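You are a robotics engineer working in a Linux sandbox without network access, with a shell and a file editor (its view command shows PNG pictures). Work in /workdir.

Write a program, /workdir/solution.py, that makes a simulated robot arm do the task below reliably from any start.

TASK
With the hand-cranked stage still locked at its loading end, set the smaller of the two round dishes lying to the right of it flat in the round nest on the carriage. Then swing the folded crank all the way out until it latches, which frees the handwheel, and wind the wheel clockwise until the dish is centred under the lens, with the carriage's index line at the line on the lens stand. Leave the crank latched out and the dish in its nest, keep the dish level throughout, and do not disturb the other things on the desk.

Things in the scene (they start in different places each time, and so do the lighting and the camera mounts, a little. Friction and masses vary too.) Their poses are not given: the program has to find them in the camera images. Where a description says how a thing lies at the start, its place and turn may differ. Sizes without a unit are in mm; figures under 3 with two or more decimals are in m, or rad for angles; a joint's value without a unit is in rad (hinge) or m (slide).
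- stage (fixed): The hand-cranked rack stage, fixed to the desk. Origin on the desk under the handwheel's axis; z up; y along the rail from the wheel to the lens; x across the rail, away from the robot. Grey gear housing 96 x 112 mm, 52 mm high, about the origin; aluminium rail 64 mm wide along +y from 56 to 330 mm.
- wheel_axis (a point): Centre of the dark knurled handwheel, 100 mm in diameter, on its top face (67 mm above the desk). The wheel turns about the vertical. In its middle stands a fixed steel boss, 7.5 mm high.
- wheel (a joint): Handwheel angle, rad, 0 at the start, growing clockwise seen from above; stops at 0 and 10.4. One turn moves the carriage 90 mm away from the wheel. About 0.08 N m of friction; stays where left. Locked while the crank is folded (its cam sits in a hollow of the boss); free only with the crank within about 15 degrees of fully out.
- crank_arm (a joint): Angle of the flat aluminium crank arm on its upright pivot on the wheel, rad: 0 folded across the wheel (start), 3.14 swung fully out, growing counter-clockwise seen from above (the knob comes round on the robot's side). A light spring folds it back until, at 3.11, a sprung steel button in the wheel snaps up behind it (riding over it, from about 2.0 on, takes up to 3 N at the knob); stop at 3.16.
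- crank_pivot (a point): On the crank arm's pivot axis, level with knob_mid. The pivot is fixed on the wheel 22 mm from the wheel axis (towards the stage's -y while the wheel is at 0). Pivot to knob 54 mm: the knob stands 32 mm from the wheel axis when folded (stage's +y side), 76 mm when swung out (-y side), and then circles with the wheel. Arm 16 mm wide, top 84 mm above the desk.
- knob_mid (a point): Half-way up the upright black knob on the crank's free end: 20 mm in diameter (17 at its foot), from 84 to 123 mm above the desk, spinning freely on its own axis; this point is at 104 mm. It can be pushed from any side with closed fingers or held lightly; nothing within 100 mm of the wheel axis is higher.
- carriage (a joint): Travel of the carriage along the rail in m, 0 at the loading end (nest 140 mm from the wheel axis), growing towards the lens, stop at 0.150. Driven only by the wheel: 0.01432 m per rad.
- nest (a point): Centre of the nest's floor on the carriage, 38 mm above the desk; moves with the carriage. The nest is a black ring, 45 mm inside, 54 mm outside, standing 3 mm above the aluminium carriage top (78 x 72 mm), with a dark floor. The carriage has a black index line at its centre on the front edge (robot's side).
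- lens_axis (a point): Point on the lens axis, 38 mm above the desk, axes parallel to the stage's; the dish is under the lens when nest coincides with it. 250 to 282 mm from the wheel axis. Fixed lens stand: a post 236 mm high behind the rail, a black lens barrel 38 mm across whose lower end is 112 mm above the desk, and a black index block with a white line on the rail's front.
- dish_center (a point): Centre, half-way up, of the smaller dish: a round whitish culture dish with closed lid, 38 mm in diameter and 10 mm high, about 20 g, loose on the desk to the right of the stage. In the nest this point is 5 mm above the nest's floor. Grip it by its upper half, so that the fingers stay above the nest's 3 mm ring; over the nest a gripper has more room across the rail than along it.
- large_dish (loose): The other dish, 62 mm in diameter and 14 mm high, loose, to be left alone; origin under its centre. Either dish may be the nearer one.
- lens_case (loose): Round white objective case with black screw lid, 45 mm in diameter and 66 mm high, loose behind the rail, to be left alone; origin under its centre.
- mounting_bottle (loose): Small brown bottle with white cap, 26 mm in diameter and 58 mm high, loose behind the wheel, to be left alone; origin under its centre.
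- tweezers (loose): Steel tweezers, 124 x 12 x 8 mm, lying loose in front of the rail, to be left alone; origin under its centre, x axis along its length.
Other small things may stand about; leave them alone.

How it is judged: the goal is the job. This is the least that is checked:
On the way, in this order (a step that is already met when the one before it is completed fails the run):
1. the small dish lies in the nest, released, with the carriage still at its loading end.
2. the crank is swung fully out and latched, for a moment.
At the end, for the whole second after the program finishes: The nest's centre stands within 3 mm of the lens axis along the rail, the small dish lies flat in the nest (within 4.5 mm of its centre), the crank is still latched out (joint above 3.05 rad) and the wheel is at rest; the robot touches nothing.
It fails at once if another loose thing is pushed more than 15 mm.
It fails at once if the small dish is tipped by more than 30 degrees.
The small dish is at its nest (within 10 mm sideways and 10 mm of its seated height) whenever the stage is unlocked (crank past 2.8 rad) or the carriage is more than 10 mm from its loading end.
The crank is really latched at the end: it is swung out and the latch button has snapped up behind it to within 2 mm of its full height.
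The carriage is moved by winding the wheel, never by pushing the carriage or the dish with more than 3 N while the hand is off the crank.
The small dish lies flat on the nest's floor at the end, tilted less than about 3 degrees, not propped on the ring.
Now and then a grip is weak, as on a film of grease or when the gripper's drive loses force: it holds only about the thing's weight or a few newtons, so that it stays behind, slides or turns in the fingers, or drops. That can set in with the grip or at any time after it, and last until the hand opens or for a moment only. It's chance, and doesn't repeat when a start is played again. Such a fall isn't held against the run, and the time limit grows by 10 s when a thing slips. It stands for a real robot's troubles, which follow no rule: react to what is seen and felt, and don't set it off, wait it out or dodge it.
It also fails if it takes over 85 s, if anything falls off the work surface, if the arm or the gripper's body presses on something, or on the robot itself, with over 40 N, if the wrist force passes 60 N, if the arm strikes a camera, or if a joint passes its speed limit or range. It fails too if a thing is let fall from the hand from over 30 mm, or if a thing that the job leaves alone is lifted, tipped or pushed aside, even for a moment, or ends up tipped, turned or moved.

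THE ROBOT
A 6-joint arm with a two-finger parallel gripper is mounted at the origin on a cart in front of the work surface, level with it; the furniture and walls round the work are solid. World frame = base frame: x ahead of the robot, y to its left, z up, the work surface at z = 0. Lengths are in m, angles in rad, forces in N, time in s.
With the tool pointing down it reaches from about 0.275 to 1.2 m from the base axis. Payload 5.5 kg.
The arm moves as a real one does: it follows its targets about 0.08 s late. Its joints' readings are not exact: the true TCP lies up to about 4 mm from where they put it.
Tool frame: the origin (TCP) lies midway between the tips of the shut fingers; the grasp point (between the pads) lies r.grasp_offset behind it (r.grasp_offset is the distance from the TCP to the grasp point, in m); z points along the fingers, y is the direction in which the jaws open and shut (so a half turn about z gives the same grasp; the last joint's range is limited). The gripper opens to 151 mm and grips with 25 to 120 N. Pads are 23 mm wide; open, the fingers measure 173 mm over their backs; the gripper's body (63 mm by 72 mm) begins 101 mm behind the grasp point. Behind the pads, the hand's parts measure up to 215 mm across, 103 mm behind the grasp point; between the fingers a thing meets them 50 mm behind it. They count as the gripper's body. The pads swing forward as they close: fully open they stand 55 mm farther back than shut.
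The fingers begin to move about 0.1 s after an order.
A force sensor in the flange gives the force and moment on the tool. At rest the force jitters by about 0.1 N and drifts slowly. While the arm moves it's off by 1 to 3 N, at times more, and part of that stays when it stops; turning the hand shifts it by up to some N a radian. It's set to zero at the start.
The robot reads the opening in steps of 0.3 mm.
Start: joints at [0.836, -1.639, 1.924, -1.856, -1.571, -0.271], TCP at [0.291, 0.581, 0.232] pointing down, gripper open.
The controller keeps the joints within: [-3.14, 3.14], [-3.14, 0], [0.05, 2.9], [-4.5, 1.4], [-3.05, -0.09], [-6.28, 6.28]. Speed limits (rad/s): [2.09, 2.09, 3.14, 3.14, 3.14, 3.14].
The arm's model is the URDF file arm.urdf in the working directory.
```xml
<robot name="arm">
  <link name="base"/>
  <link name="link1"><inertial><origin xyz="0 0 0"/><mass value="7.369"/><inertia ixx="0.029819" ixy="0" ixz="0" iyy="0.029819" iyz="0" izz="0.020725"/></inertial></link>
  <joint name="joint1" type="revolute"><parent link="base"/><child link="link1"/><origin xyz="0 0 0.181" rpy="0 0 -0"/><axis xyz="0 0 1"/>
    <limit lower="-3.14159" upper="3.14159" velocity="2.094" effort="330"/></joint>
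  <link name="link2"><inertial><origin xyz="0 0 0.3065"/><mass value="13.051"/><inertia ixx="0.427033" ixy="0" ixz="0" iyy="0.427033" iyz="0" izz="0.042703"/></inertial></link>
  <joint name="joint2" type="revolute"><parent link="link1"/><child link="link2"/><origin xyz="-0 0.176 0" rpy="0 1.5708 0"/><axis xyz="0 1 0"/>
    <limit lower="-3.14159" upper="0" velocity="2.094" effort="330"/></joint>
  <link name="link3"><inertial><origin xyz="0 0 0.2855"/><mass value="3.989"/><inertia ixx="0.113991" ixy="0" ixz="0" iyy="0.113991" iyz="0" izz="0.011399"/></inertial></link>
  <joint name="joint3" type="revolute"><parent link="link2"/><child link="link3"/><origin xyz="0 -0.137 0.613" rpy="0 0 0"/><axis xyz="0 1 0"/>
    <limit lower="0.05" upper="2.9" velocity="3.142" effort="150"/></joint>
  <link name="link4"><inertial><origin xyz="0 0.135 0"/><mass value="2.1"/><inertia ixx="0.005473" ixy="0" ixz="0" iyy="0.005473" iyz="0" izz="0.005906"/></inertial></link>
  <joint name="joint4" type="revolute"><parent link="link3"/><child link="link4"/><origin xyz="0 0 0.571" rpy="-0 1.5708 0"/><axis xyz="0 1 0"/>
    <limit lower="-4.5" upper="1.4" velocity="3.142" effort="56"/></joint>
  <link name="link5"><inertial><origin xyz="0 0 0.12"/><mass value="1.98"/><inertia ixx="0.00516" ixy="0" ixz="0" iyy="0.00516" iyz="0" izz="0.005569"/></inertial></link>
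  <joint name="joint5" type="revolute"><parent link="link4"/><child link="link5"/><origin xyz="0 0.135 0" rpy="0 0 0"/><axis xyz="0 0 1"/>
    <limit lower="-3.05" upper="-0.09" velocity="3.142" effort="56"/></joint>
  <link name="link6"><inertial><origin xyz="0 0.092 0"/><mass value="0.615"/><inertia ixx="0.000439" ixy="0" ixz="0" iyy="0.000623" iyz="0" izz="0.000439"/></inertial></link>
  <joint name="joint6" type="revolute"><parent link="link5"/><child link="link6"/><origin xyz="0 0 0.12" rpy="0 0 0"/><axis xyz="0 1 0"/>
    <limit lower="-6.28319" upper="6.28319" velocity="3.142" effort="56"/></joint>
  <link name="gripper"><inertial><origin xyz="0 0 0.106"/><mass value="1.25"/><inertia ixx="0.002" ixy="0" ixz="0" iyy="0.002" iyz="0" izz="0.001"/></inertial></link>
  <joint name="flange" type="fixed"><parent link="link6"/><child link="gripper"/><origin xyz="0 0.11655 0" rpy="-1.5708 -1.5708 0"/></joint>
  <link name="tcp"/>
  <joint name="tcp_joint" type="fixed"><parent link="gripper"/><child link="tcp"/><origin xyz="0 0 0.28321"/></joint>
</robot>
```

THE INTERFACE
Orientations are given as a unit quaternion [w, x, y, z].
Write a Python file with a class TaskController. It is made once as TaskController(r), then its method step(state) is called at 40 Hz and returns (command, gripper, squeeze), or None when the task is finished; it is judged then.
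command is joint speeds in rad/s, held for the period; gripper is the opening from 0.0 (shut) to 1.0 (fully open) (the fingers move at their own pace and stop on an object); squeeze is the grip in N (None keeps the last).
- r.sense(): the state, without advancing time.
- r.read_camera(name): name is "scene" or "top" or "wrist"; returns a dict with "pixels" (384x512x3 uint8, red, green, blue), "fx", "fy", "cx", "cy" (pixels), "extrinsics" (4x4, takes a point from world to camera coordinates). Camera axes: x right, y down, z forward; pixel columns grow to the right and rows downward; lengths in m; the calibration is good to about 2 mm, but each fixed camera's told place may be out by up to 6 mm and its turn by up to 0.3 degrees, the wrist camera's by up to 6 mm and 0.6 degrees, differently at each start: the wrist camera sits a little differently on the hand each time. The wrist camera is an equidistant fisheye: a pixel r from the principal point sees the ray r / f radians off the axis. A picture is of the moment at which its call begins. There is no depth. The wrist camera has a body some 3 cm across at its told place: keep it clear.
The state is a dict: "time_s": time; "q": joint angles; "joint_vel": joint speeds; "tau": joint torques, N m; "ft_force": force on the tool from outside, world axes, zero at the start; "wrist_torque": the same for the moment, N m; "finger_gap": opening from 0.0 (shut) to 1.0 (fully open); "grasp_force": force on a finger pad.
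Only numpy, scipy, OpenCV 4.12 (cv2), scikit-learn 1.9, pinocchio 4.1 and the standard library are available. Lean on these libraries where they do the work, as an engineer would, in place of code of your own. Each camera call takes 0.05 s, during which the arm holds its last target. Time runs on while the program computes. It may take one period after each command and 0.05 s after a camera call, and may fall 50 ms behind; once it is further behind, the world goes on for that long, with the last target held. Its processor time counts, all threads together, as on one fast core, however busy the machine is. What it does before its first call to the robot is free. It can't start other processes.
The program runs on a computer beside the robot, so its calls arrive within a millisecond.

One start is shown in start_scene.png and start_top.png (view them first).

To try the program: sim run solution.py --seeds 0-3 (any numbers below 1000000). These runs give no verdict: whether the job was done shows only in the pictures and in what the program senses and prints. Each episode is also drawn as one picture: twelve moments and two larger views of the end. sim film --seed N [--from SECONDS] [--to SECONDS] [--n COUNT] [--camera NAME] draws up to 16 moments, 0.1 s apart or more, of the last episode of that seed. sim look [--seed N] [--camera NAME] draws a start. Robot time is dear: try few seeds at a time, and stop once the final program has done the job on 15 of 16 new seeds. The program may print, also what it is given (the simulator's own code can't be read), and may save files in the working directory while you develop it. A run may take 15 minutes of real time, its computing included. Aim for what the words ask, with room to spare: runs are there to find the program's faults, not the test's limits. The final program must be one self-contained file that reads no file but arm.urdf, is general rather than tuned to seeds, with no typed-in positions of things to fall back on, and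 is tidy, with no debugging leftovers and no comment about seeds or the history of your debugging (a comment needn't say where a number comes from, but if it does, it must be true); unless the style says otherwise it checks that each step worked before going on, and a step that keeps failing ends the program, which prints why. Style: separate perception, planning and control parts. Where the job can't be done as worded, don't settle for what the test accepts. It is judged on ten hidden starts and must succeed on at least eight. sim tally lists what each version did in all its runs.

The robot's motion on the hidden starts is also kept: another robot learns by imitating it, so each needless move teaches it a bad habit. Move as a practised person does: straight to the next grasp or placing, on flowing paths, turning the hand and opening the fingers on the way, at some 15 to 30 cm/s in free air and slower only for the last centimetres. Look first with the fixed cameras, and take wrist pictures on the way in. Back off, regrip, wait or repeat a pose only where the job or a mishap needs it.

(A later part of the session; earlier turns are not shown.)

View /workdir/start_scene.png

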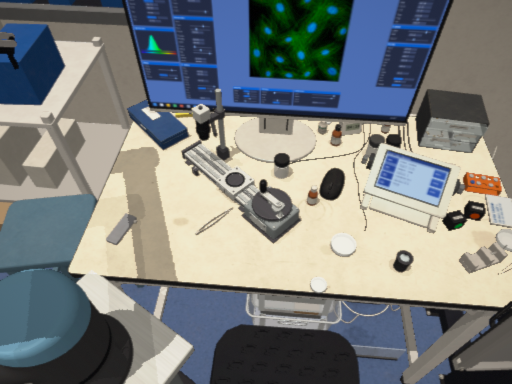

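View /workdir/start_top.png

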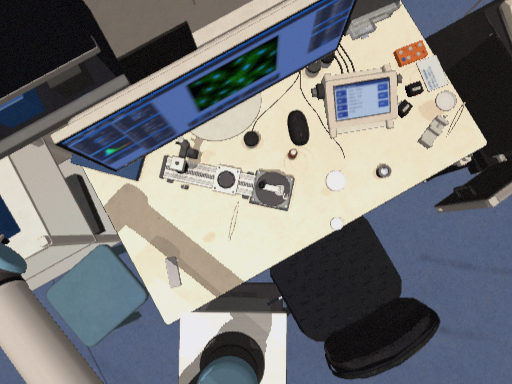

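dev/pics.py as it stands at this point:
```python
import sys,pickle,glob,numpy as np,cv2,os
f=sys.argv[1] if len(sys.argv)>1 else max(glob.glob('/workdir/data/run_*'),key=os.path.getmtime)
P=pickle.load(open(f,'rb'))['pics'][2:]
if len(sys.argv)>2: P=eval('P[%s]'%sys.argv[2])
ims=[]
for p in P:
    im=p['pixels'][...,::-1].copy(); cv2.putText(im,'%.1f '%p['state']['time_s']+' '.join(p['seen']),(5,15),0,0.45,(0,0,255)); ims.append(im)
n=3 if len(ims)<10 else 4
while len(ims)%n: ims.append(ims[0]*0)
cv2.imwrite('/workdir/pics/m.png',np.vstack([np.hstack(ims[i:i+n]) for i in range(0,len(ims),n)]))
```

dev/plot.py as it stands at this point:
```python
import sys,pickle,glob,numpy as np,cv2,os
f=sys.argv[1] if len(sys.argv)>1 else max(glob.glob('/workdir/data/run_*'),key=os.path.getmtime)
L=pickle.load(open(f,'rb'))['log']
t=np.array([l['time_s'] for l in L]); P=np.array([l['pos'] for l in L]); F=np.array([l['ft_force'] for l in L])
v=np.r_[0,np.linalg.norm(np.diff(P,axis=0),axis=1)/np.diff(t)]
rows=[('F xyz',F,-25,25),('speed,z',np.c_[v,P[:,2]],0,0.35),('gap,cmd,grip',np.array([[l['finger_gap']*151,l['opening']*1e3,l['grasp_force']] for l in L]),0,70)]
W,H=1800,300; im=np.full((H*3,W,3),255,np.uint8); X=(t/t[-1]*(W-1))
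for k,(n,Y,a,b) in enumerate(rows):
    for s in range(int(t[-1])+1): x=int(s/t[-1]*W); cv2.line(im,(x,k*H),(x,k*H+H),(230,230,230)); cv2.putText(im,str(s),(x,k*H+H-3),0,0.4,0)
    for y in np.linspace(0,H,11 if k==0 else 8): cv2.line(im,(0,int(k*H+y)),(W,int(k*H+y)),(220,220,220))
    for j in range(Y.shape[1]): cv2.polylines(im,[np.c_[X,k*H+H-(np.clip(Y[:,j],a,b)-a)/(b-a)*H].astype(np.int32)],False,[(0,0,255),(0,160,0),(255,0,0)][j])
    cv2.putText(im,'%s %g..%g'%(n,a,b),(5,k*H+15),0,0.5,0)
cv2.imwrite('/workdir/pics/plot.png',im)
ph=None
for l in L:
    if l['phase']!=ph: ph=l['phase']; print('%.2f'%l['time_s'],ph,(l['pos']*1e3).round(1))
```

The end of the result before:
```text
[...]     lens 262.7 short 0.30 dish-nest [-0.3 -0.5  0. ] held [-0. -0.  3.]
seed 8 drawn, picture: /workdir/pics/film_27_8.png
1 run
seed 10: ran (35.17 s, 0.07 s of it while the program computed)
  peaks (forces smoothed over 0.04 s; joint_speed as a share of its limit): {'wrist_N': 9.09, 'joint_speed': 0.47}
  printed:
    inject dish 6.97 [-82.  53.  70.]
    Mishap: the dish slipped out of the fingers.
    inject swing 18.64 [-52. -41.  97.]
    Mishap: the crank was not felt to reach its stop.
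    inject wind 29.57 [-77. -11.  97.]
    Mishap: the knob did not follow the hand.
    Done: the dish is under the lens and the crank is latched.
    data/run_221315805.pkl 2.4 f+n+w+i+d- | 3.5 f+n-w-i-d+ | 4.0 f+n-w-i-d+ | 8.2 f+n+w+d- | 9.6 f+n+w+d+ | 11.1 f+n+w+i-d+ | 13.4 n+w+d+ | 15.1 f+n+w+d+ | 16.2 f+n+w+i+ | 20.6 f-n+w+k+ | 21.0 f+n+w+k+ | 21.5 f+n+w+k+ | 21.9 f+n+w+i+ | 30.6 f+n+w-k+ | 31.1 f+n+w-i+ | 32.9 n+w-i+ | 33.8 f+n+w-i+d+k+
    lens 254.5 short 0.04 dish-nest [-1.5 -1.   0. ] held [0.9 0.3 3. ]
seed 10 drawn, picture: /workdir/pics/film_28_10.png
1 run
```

```bash
cd /workdir; python3 dev/pics.py data/run_221244301.pkl 2:6; cp pics/m.png pics/m2.png; python3 dev/pics.py data/run_221315805.pkl 3:12; python3 -c "
import cv2,numpy as np
a=cv2.imread('pics/m2.png');b=cv2.imread('pics/m.png');cv2.imwrite('pics/m.png',np.vstack([a[:384],b]))"
```

View /workdir/pics/m.png

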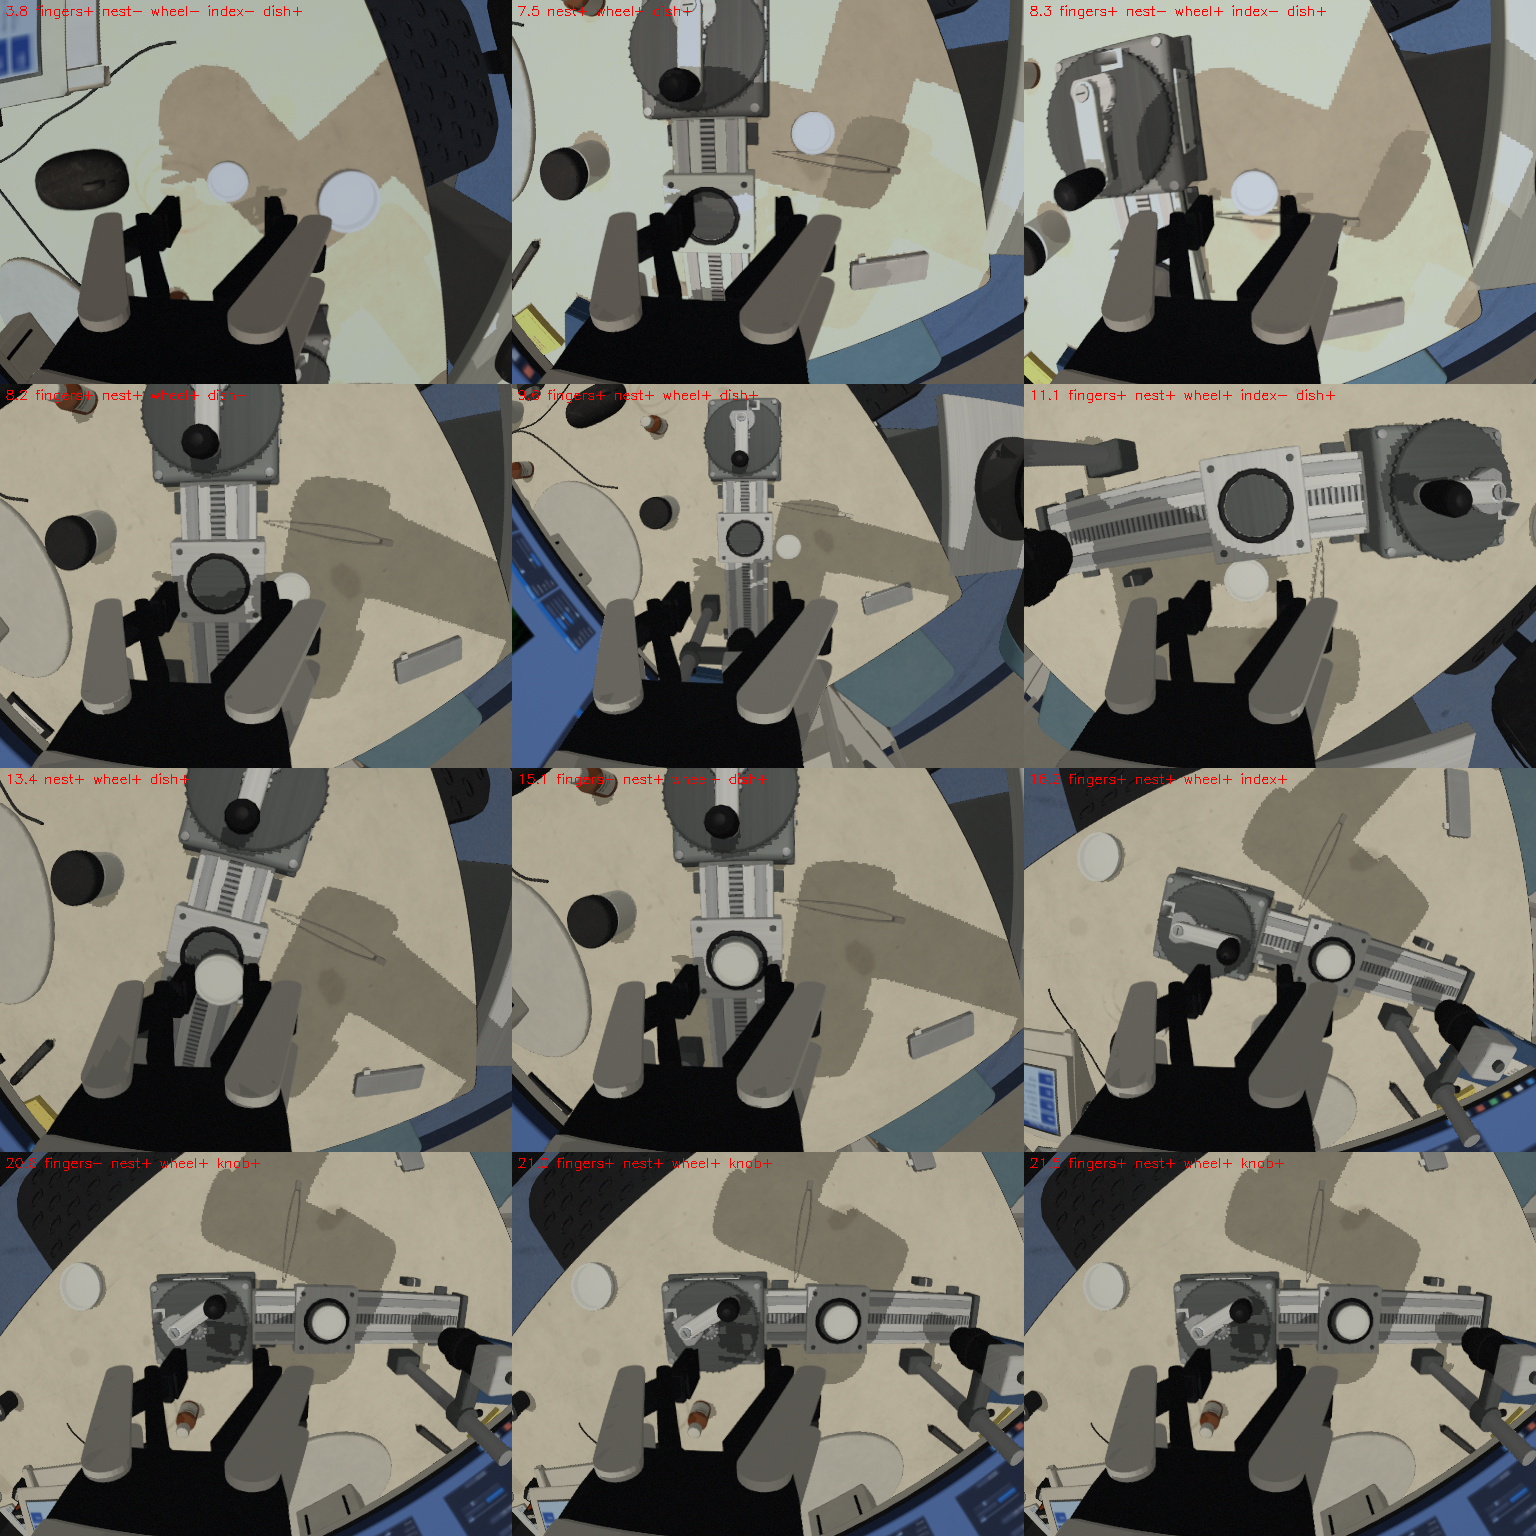

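```bash
cd /workdir; sim run dev/wrap.py --seeds 20-29 | grep -v -e drawn -e printed
```

```text
seed 20: ran (23.47 s, 0.1 s of it while the program computed)
  peaks (forces smoothed over 0.04 s; joint_speed as a share of its limit): {'wrist_N': 15.52, 'joint_speed': 0.42}
    Mishap: the dish slipped out of the fingers.
    Done: the dish is under the lens and the crank is latched.
    data/run_221409852.pkl 2.8 f+n+w+i-d- | 3.9 f+n-w-i-d+ | 4.4 f+n-w-i-d+ | 6.5 n-w-d+ | 6.8 f+n-w-i-d+ | 10.0 n+w+d+ | 12.0 f+n+w+d+ | 13.1 f+n+w+i+ | 21.2 n+w-i+ | 22.1 f+n+w-i+d+k+
    lens 252.3 short 0.82 dish-nest [-0.9 -1.4  0. ] held [0.  0.1 2.9]
seed 21: ran (20.61 s, 0.18 s of it while the program computed)
  peaks (forces smoothed over 0.04 s; joint_speed as a share of its limit): {'wrist_N': 10.53, 'joint_speed': 0.41}
    Done: the dish is under the lens and the crank is latched.
    data/run_221399952.pkl 2.3 f+n+w+i+d+ | 3.5 f+n-w-i-d+ | 4.0 f+n-w-i-d+ | 7.3 n+w+d+ | 9.0 f+n+w+d+ | 10.0 f+n+w+i+ | 18.3 n+w-i+ | 19.3 f+n+w-i+d+k+
    lens 256.8 short 0.22 dish-nest [-0.4 -0.5  0. ] held [-0.2 -0.   2.9]
seed 22: ran (21.77 s, 0.2 s of it while the program computed)
  peaks (forces smoothed over 0.04 s; joint_speed as a share of its limit): {'wrist_N': 12.03, 'joint_speed': 0.42}
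    Done: the dish is under the lens and the crank is latched.
    data/run_221401506.pkl 2.8 f+n+w+i+d+ | 3.9 f+n-w-i-d+ | 4.4 f+n-w-i-d+ | 7.6 n+w+d+ | 9.2 f+n+w+d+ | 10.3 f+n+w+i+ | 19.5 n+w+i+ | 20.4 f+n+w+i+d+k+
    lens 281.8 short 0.62 dish-nest [-0.2 -0.   0. ] held [-0.5 -0.   3. ]
seed 23: ran (21.07 s, 0.17 s of it while the program computed)
  peaks (forces smoothed over 0.04 s; joint_speed as a share of its limit): {'wrist_N': 10.72, 'joint_speed': 0.42}
    Done: the dish is under the lens and the crank is latched.
    data/run_221403680.pkl 2.7 f+n+w+i+d- | 3.8 f+n-w-i-d+ | 4.3 f+n-w-i-d+ | 7.6 n+w+d+ | 9.5 f+n+w+d+ | 10.5 f+n+w+i+ | 18.8 n+w-i+ | 19.7 f+n+w-i+d+k+
    lens 255.5 short 0.39 dish-nest [-0.6 -0.7  0. ] held [-0.1 -0.1  2.9]
seed 24: ran (21.37 s, 0.05 s of it while the program computed)
  peaks (forces smoothed over 0.04 s; joint_speed as a share of its limit): {'wrist_N': 10.76, 'joint_speed': 0.41}
    Done: the dish is under the lens and the crank is latched.
    data/run_221452325.pkl 2.5 f+n+w+i+d- | 3.6 f+n-w-i-d+ | 4.1 f+n-w-i-d+ | 7.6 n+w+d+ | 9.3 f+n+w+d+ | 10.3 f+n+w+i+ | 19.1 n+w-i+ | 20.0 f+n+w-i+d+k+
    lens 268.6 short 0.20 dish-nest [-0.5 -0.3  0. ] held [ 0.2 -0.1  2.9]
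seed 25: ran (21.21 s, 0.23 s of it while the program computed)
  peaks (forces smoothed over 0.04 s; joint_speed as a share of its limit): {'wrist_N': 12.98, 'joint_speed': 0.42}
    Done: the dish is under the lens and the crank is latched.
    data/run_221450257.pkl 2.8 f+n+w+i+d- | 3.9 f+n-w-i-d+ | 4.4 f+n-w-i-d+ | 7.8 n+w+d+ | 9.5 f+n+w+d+ | 10.6 f+n+w+i+ | 18.9 n+w-i+ | 19.8 f+n+w-i+d+k+
    lens 256.4 short 0.38 dish-nest [-0.9 -0.6  0. ] held [-0.1 -0.1  2.9]
seed 26: ran (22.08 s, 0.18 s of it while the program computed)
  peaks (forces smoothed over 0.04 s; joint_speed as a share of its limit): {'wrist_N': 11.65, 'joint_speed': 0.42}
    Done: the dish is under the lens and the crank is latched.
    data/run_221466105.pkl 2.8 f+n+w+i-d- | 4.0 f+n-w-i-d+ | 4.5 f+n-w-i-d+ | 7.9 n+w+d+ | 9.8 f+n+w+d+ | 10.8 f+n-w+i+ | 19.2 n+w-i+ | 19.8 n+w-i+ | 20.7 f+n+w-i+d+k+
    lens 260.7 short 0.30 dish-nest [ 1.3 -0.1  0. ] held [-1.5 -0.   2.9]
seed 27: ran (20.58 s, 0.16 s of it while the program computed)
  peaks (forces smoothed over 0.04 s; joint_speed as a share of its limit): {'wrist_N': 10.26, 'joint_speed': 0.41}
    Done: the dish is under the lens and the crank is latched.
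    data/run_221463922.pkl 2.4 f+n+w+i+d+ | 3.5 f+n-w-i-d+ | 4.0 f+n-w-i-d+ | 7.3 n+w+d+ | 9.0 f+n+w+d+ | 10.1 f+n+w+i+ | 18.3 n+w-i+ | 19.2 f+n+w-i+d+k+
    lens 253.2 short 0.24 dish-nest [-0.5 -0.5  0. ] held [-0.4 -0.1  2.9]
seed 28: ran (21.52 s, 0.07 s of it while the program computed)
  peaks (forces smoothed over 0.04 s; joint_speed as a share of its limit): {'wrist_N': 10.37, 'joint_speed': 0.41}
    Done: the dish is under the lens and the crank is latched.
    data/run_221494365.pkl 2.5 f+n+w+i+d- | 3.6 f+n-w-i-d+ | 4.1 f+n-w-i-d+ | 7.6 n+w+d+ | 9.3 f+n+w+d+ | 10.3 f+n+w+i+ | 19.2 n+w-i+ | 20.2 f+n+w+i+d+k+
    lens 272.7 short 0.52 dish-nest [-0.5 -0.4  0. ] held [-0.2 -0.1  2.9]
seed 29: ran (20.05 s, 0.15 s of it while the program computed)
  peaks (forces smoothed over 0.04 s; joint_speed as a share of its limit): {'wrist_N': 17.14, 'joint_speed': 0.41}
    Done: the dish is under the lens and the crank is latched.
    data/run_221499523.pkl 2.6 f+n+w+i-d+ | 3.8 f+n-w-i-d+ | 4.2 f+n-w-i-d+ | 7.5 n-w+d+ | 8.7 f+n+w+d+ | 9.7 f+n+w+i+ | 17.8 n+w-i+ | 18.7 f+n+w-i+d+k+
    lens 251.9 short 1.04 dish-nest [ 0.4 -0.1  0. ] held [0.2 0.2 3.2]
10 run
```

```bash
cd /workdir; cat > dev/over.py <<'E'
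import sys,pickle,os
os.chdir('/workdir'); exec(open('solution.py').read())
np.set_printoptions(precision=2,suppress=True,linewidth=200)
arm=Arm(); ims=[]
for a in sys.argv[1:]:
    f,sel=a.split(':'); P=pickle.load(open('data/run_%s.pkl'%f,'rb'))['pics'][2:]
    for p in P: x=p['x']; print(round(p['state']['time_s'],1),x[:12]*1e3,x[12:21]*1e3,(x[23]*1e3).round(1))
    for i in sel.split(','):
        p=P[int(i)]; T=Tracker(arm,np.zeros(3)); T.x=p['x']; T.load(Picture(p,p['state'],True),None); k=3
        im=cv2.resize(p['pixels'][...,::-1],None,fx=k,fy=k,interpolation=cv2.INTER_CUBIC)
        held=p['state']['grasp_force']>5
        for o in (T.cylinder(nest_frame,0.0265,NEST_FLOOR,RING_TOP,1),T.cylinder(stage_frame,.05,WHEEL_BOTTOM,WHEEL_TOP,1),T.cylinder(held_frame if held else dish_frame,.019,.01,.01,1),T.cylinder(index_frame,.001,0,0,1)):
            for u in T.pixels(o.frame,o.points,T.x): cv2.circle(im,tuple(((u+.5)*k).astype(int).tolist()),1,(0,0,255),-1)
        im=np.ascontiguousarray(im[30:730,330:1080]); cv2.putText(im,f+' '+' '.join(p['seen']),(5,15),0,0.5,(0,0,255)); ims.append(im)
while len(ims)%3: ims.append(ims[0]*0)
cv2.imwrite('pics/m.png',np.vstack([np.hstack(ims[i:i+3]) for i in range(0,len(ims),3)]))
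E
python3 dev/over.py 221466105:0,2,3,5 221499523:0,3,4 221409852:0,6; python3 dev/plot.py data/run_221499523.pkl
```

View /workdir/pics/m.png

View /workdir/pics/plot.png

```text
2.8 [ 3.77 -0.01 -2.66  2.21 -6.59  0.99  0.26 -0.26 -0.34  0.03  0.25 -0.07] [ 497.13 -147.21  -37.3   560.   -342.      0.      0.      0.      0.  ] 266.0
4.0 [ 3.26  0.16 -3.1   2.16 -6.72  1.06  0.41 -0.54 -0.4   0.14  0.32 -0.07] [ 497.13 -146.99  -36.62  564.01 -350.7     0.      0.      0.      0.  ] 266.0
4.5 [ 5.11 -4.96 -3.74  3.32 -6.34  1.46  0.34 -0.33 -0.37 -0.07  0.5  -0.33] [ 497.98 -146.22  -38.16  565.03 -350.67    0.      0.      0.      0.  ] 266.0
7.9 [  4.74 -10.85  -3.68   4.69  -6.44   1.72   0.33  -0.51  -0.29   0.43   0.72  -0.19] [ 497.99 -144.68  -41.26  565.41 -350.31    0.     -1.45   -0.06    2.92] 266.0
9.8 [ 2.95 -9.46 -4.04  4.36 -6.86  1.84  0.26 -0.34 -0.24  0.31  0.17 -0.36] [ 497.61 -145.    -37.93  504.18   -4.46   38.     -1.45   -0.06    2.93] 266.0
10.8 [ 0.66 -6.59 -3.8   3.8  -7.34  1.33  0.1  -0.38  1.01  0.01  1.65  0.29] [ 496.53 -144.35  -39.89  503.45   -3.75   38.     -1.5    -0.03    2.9 ] 257.8
19.2 [-1.19 -1.94 -3.46  2.77 -7.7   0.81 -0.16 -0.49  0.93 -0.07  4.66  0.71] [ 497.21 -143.23  -35.5   503.87   -2.54   38.     -1.56   -0.02    2.87] 260.0
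19.8 [-1.53 -1.22 -3.49  2.6  -7.77  0.77 -0.2  -0.52  0.87 -0.19  5.03  0.66] [ 497.4  -143.11  -34.82  504.     -2.41   38.     -1.56   -0.02    2.87] 260.3
20.7 [-1.67  0.03 -3.96  2.3  -7.83  0.66 -0.23 -0.54  0.98 -0.29  5.31  0.38] [ 497.52 -143.04  -33.92  507.62  117.12   38.     -1.54   -0.04    2.86] 260.7
2.6 [ 1.8  -3.06  6.08  1.18 -5.69  2.36  0.38 -0.39 -0.53  0.01  0.54 -0.05] [ 500.54 -126.03 -110.31  420.97 -319.26    0.      0.      0.      0.  ] 266.0
3.8 [ 3.11 -3.01  6.06  1.14 -5.43  2.57  0.38 -0.46 -0.69 -0.13  0.5  -0.19] [ 500.96 -126.25 -110.34  421.52 -319.64    0.      0.      0.      0.  ] 266.0
4.2 [-3.73 -1.78  4.04  0.74 -7.14  3.6   0.23  0.76 -0.87 -0.57  0.61 -1.85] [ 500.39 -125.08 -105.45  422.11 -317.41    0.      0.      0.      0.  ] 266.0
7.5 [-3.84 -7.14  3.3   2.07 -7.05  2.26  0.13 -0.19 -1.1  -0.09  0.88 -2.38] [ 502.34 -123.56  -99.38  422.84 -317.3     0.      0.16    0.16    3.23] 266.0
8.7 [-3.98 -7.71  3.09  2.18 -7.11  2.5  -0.05  0.46  0.2   0.95  0.2  -3.23] [ 500.67 -122.74  -98.55  515.6    17.45   38.      0.2     0.15    3.23] 266.0
9.7 [-5.8  -4.33  3.42  1.54 -7.49  1.87 -0.25  0.5   0.82  0.14  2.13 -3.51] [ 500.35 -122.16 -100.06  515.53   18.23   38.      0.14    0.2     3.21] 249.5
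17.8 [-5.98 -0.16  3.69  0.56 -7.51  1.81 -0.49  0.55  0.08 -0.27  5.12 -3.26] [ 501.72 -121.14  -94.67  516.52   19.31   38.      0.15    0.19    3.2 ] 251.8
18.7 [-6.61 -0.26  4.01  0.6  -7.67  1.87 -0.41  0.44  0.22 -0.75  4.99 -3.23] [ 501.84 -121.18  -94.07  525.76  128.43   38.      0.18    0.2     3.2 ] 251.9
2.8 [ 1.95 -0.65  1.65  0.95 -2.89  2.5   0.01  0.17  0.21 -0.01  0.09 -0.01] [ 513.26 -125.85    1.19  578.   -340.      0.      0.      0.      0.  ] 266.0
3.9 [ 2.85 -0.77  1.8   0.98 -2.66  2.5  -0.07  0.14  0.09 -0.11  0.03 -0.01] [ 513.5  -126.06    0.77  576.25 -335.77    0.      0.      0.      0.  ] 266.0
4.4 [ 3.38 -3.79  1.49  1.67 -2.55  2.64 -0.08  0.31  0.14 -0.25  0.18 -0.24] [ 513.91 -125.51   -0.06  576.86 -335.63    0.      0.      0.      0.  ] 266.0
6.5 [ 3.92 -3.65  1.49  1.64 -2.43  2.65 -0.08  0.34  0.2  -0.21  0.14 -0.25] [ 513.92 -125.6    -0.03  576.47 -335.45    0.     -0.22    0.      3.02] 266.0
6.8 [ 4.34 -3.63  1.59  1.63 -2.32  2.64 -0.07  0.38  0.22 -0.21  0.12 -0.26] [ 513.95 -125.65   -0.13  576.38 -335.46    0.     -0.22    0.      3.02] 266.0
10.0 [ 5.71  1.01  1.59  0.52 -2.04  2.79  0.02  0.62  0.36 -0.54  0.02 -0.39] [ 513.68 -126.76   -0.23  576.21 -335.57    0.      0.09    0.05    2.92] 266.0
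12.0 [ 6.02  0.87  1.65  0.55 -1.95  2.79  0.06  0.7   0.43 -0.51  0.05 -0.38] [ 513.63 -126.71   -0.65  513.38   12.89   38.      0.08    0.04    2.92] 266.0
13.1 [ 3.14 -0.36  2.21  0.86 -2.56  2.91 -0.    0.5   0.53 -1.81  0.36  0.47] [ 513.79 -126.53   -2.69  513.95   13.04   38.      0.04    0.06    2.92] 251.5
21.2 [ 2.72  1.48  2.43  0.44 -2.62  2.72 -0.19  0.52  0.31 -1.58  1.9   0.75] [ 514.15 -125.93   -0.66  514.17   13.63   38.      0.01    0.06    2.91] 252.2
22.1 [ 2.34  1.74  2.65  0.38 -2.7   2.64 -0.1   0.6   0.34 -1.79  2.16  0.6 ] [ 514.27 -125.78   -0.31  513.46  124.27   38.      0.      0.05    2.9 ] 252.3
0.00 pick_dish/follow [290.8 581.3 232. ]
5.05 pick_dish/close_on [ 421.3 -316.9    2.8]
5.55 place_dish/follow [ 421.6 -317.3    2.9]
8.07 place_dish/open_fingers [515.4  15.7  44.9]
8.22 leave_for_knob/reach_knob/follow [515.5  15.7  45. ]
10.45 wait [503.6 -91.2  99. ]
10.55 grip_knob/close_on [503.6 -91.2  98.7]
11.12 swing_out/turn [504.1 -90.4  99.1]
13.25 swing_out/wait [ 495.4 -197.2   99.1]
13.35 wind/turn [ 495.2 -197.2   99.1]
17.68 wind/wait [ 425.2 -129.5   99.2]
17.77 open_fingers [ 425.1 -128.    99.2]
17.98 rise_to/follow [ 425.  -127.9   99.2]
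18.70  [ 425.2 -128.1  154.7]
```

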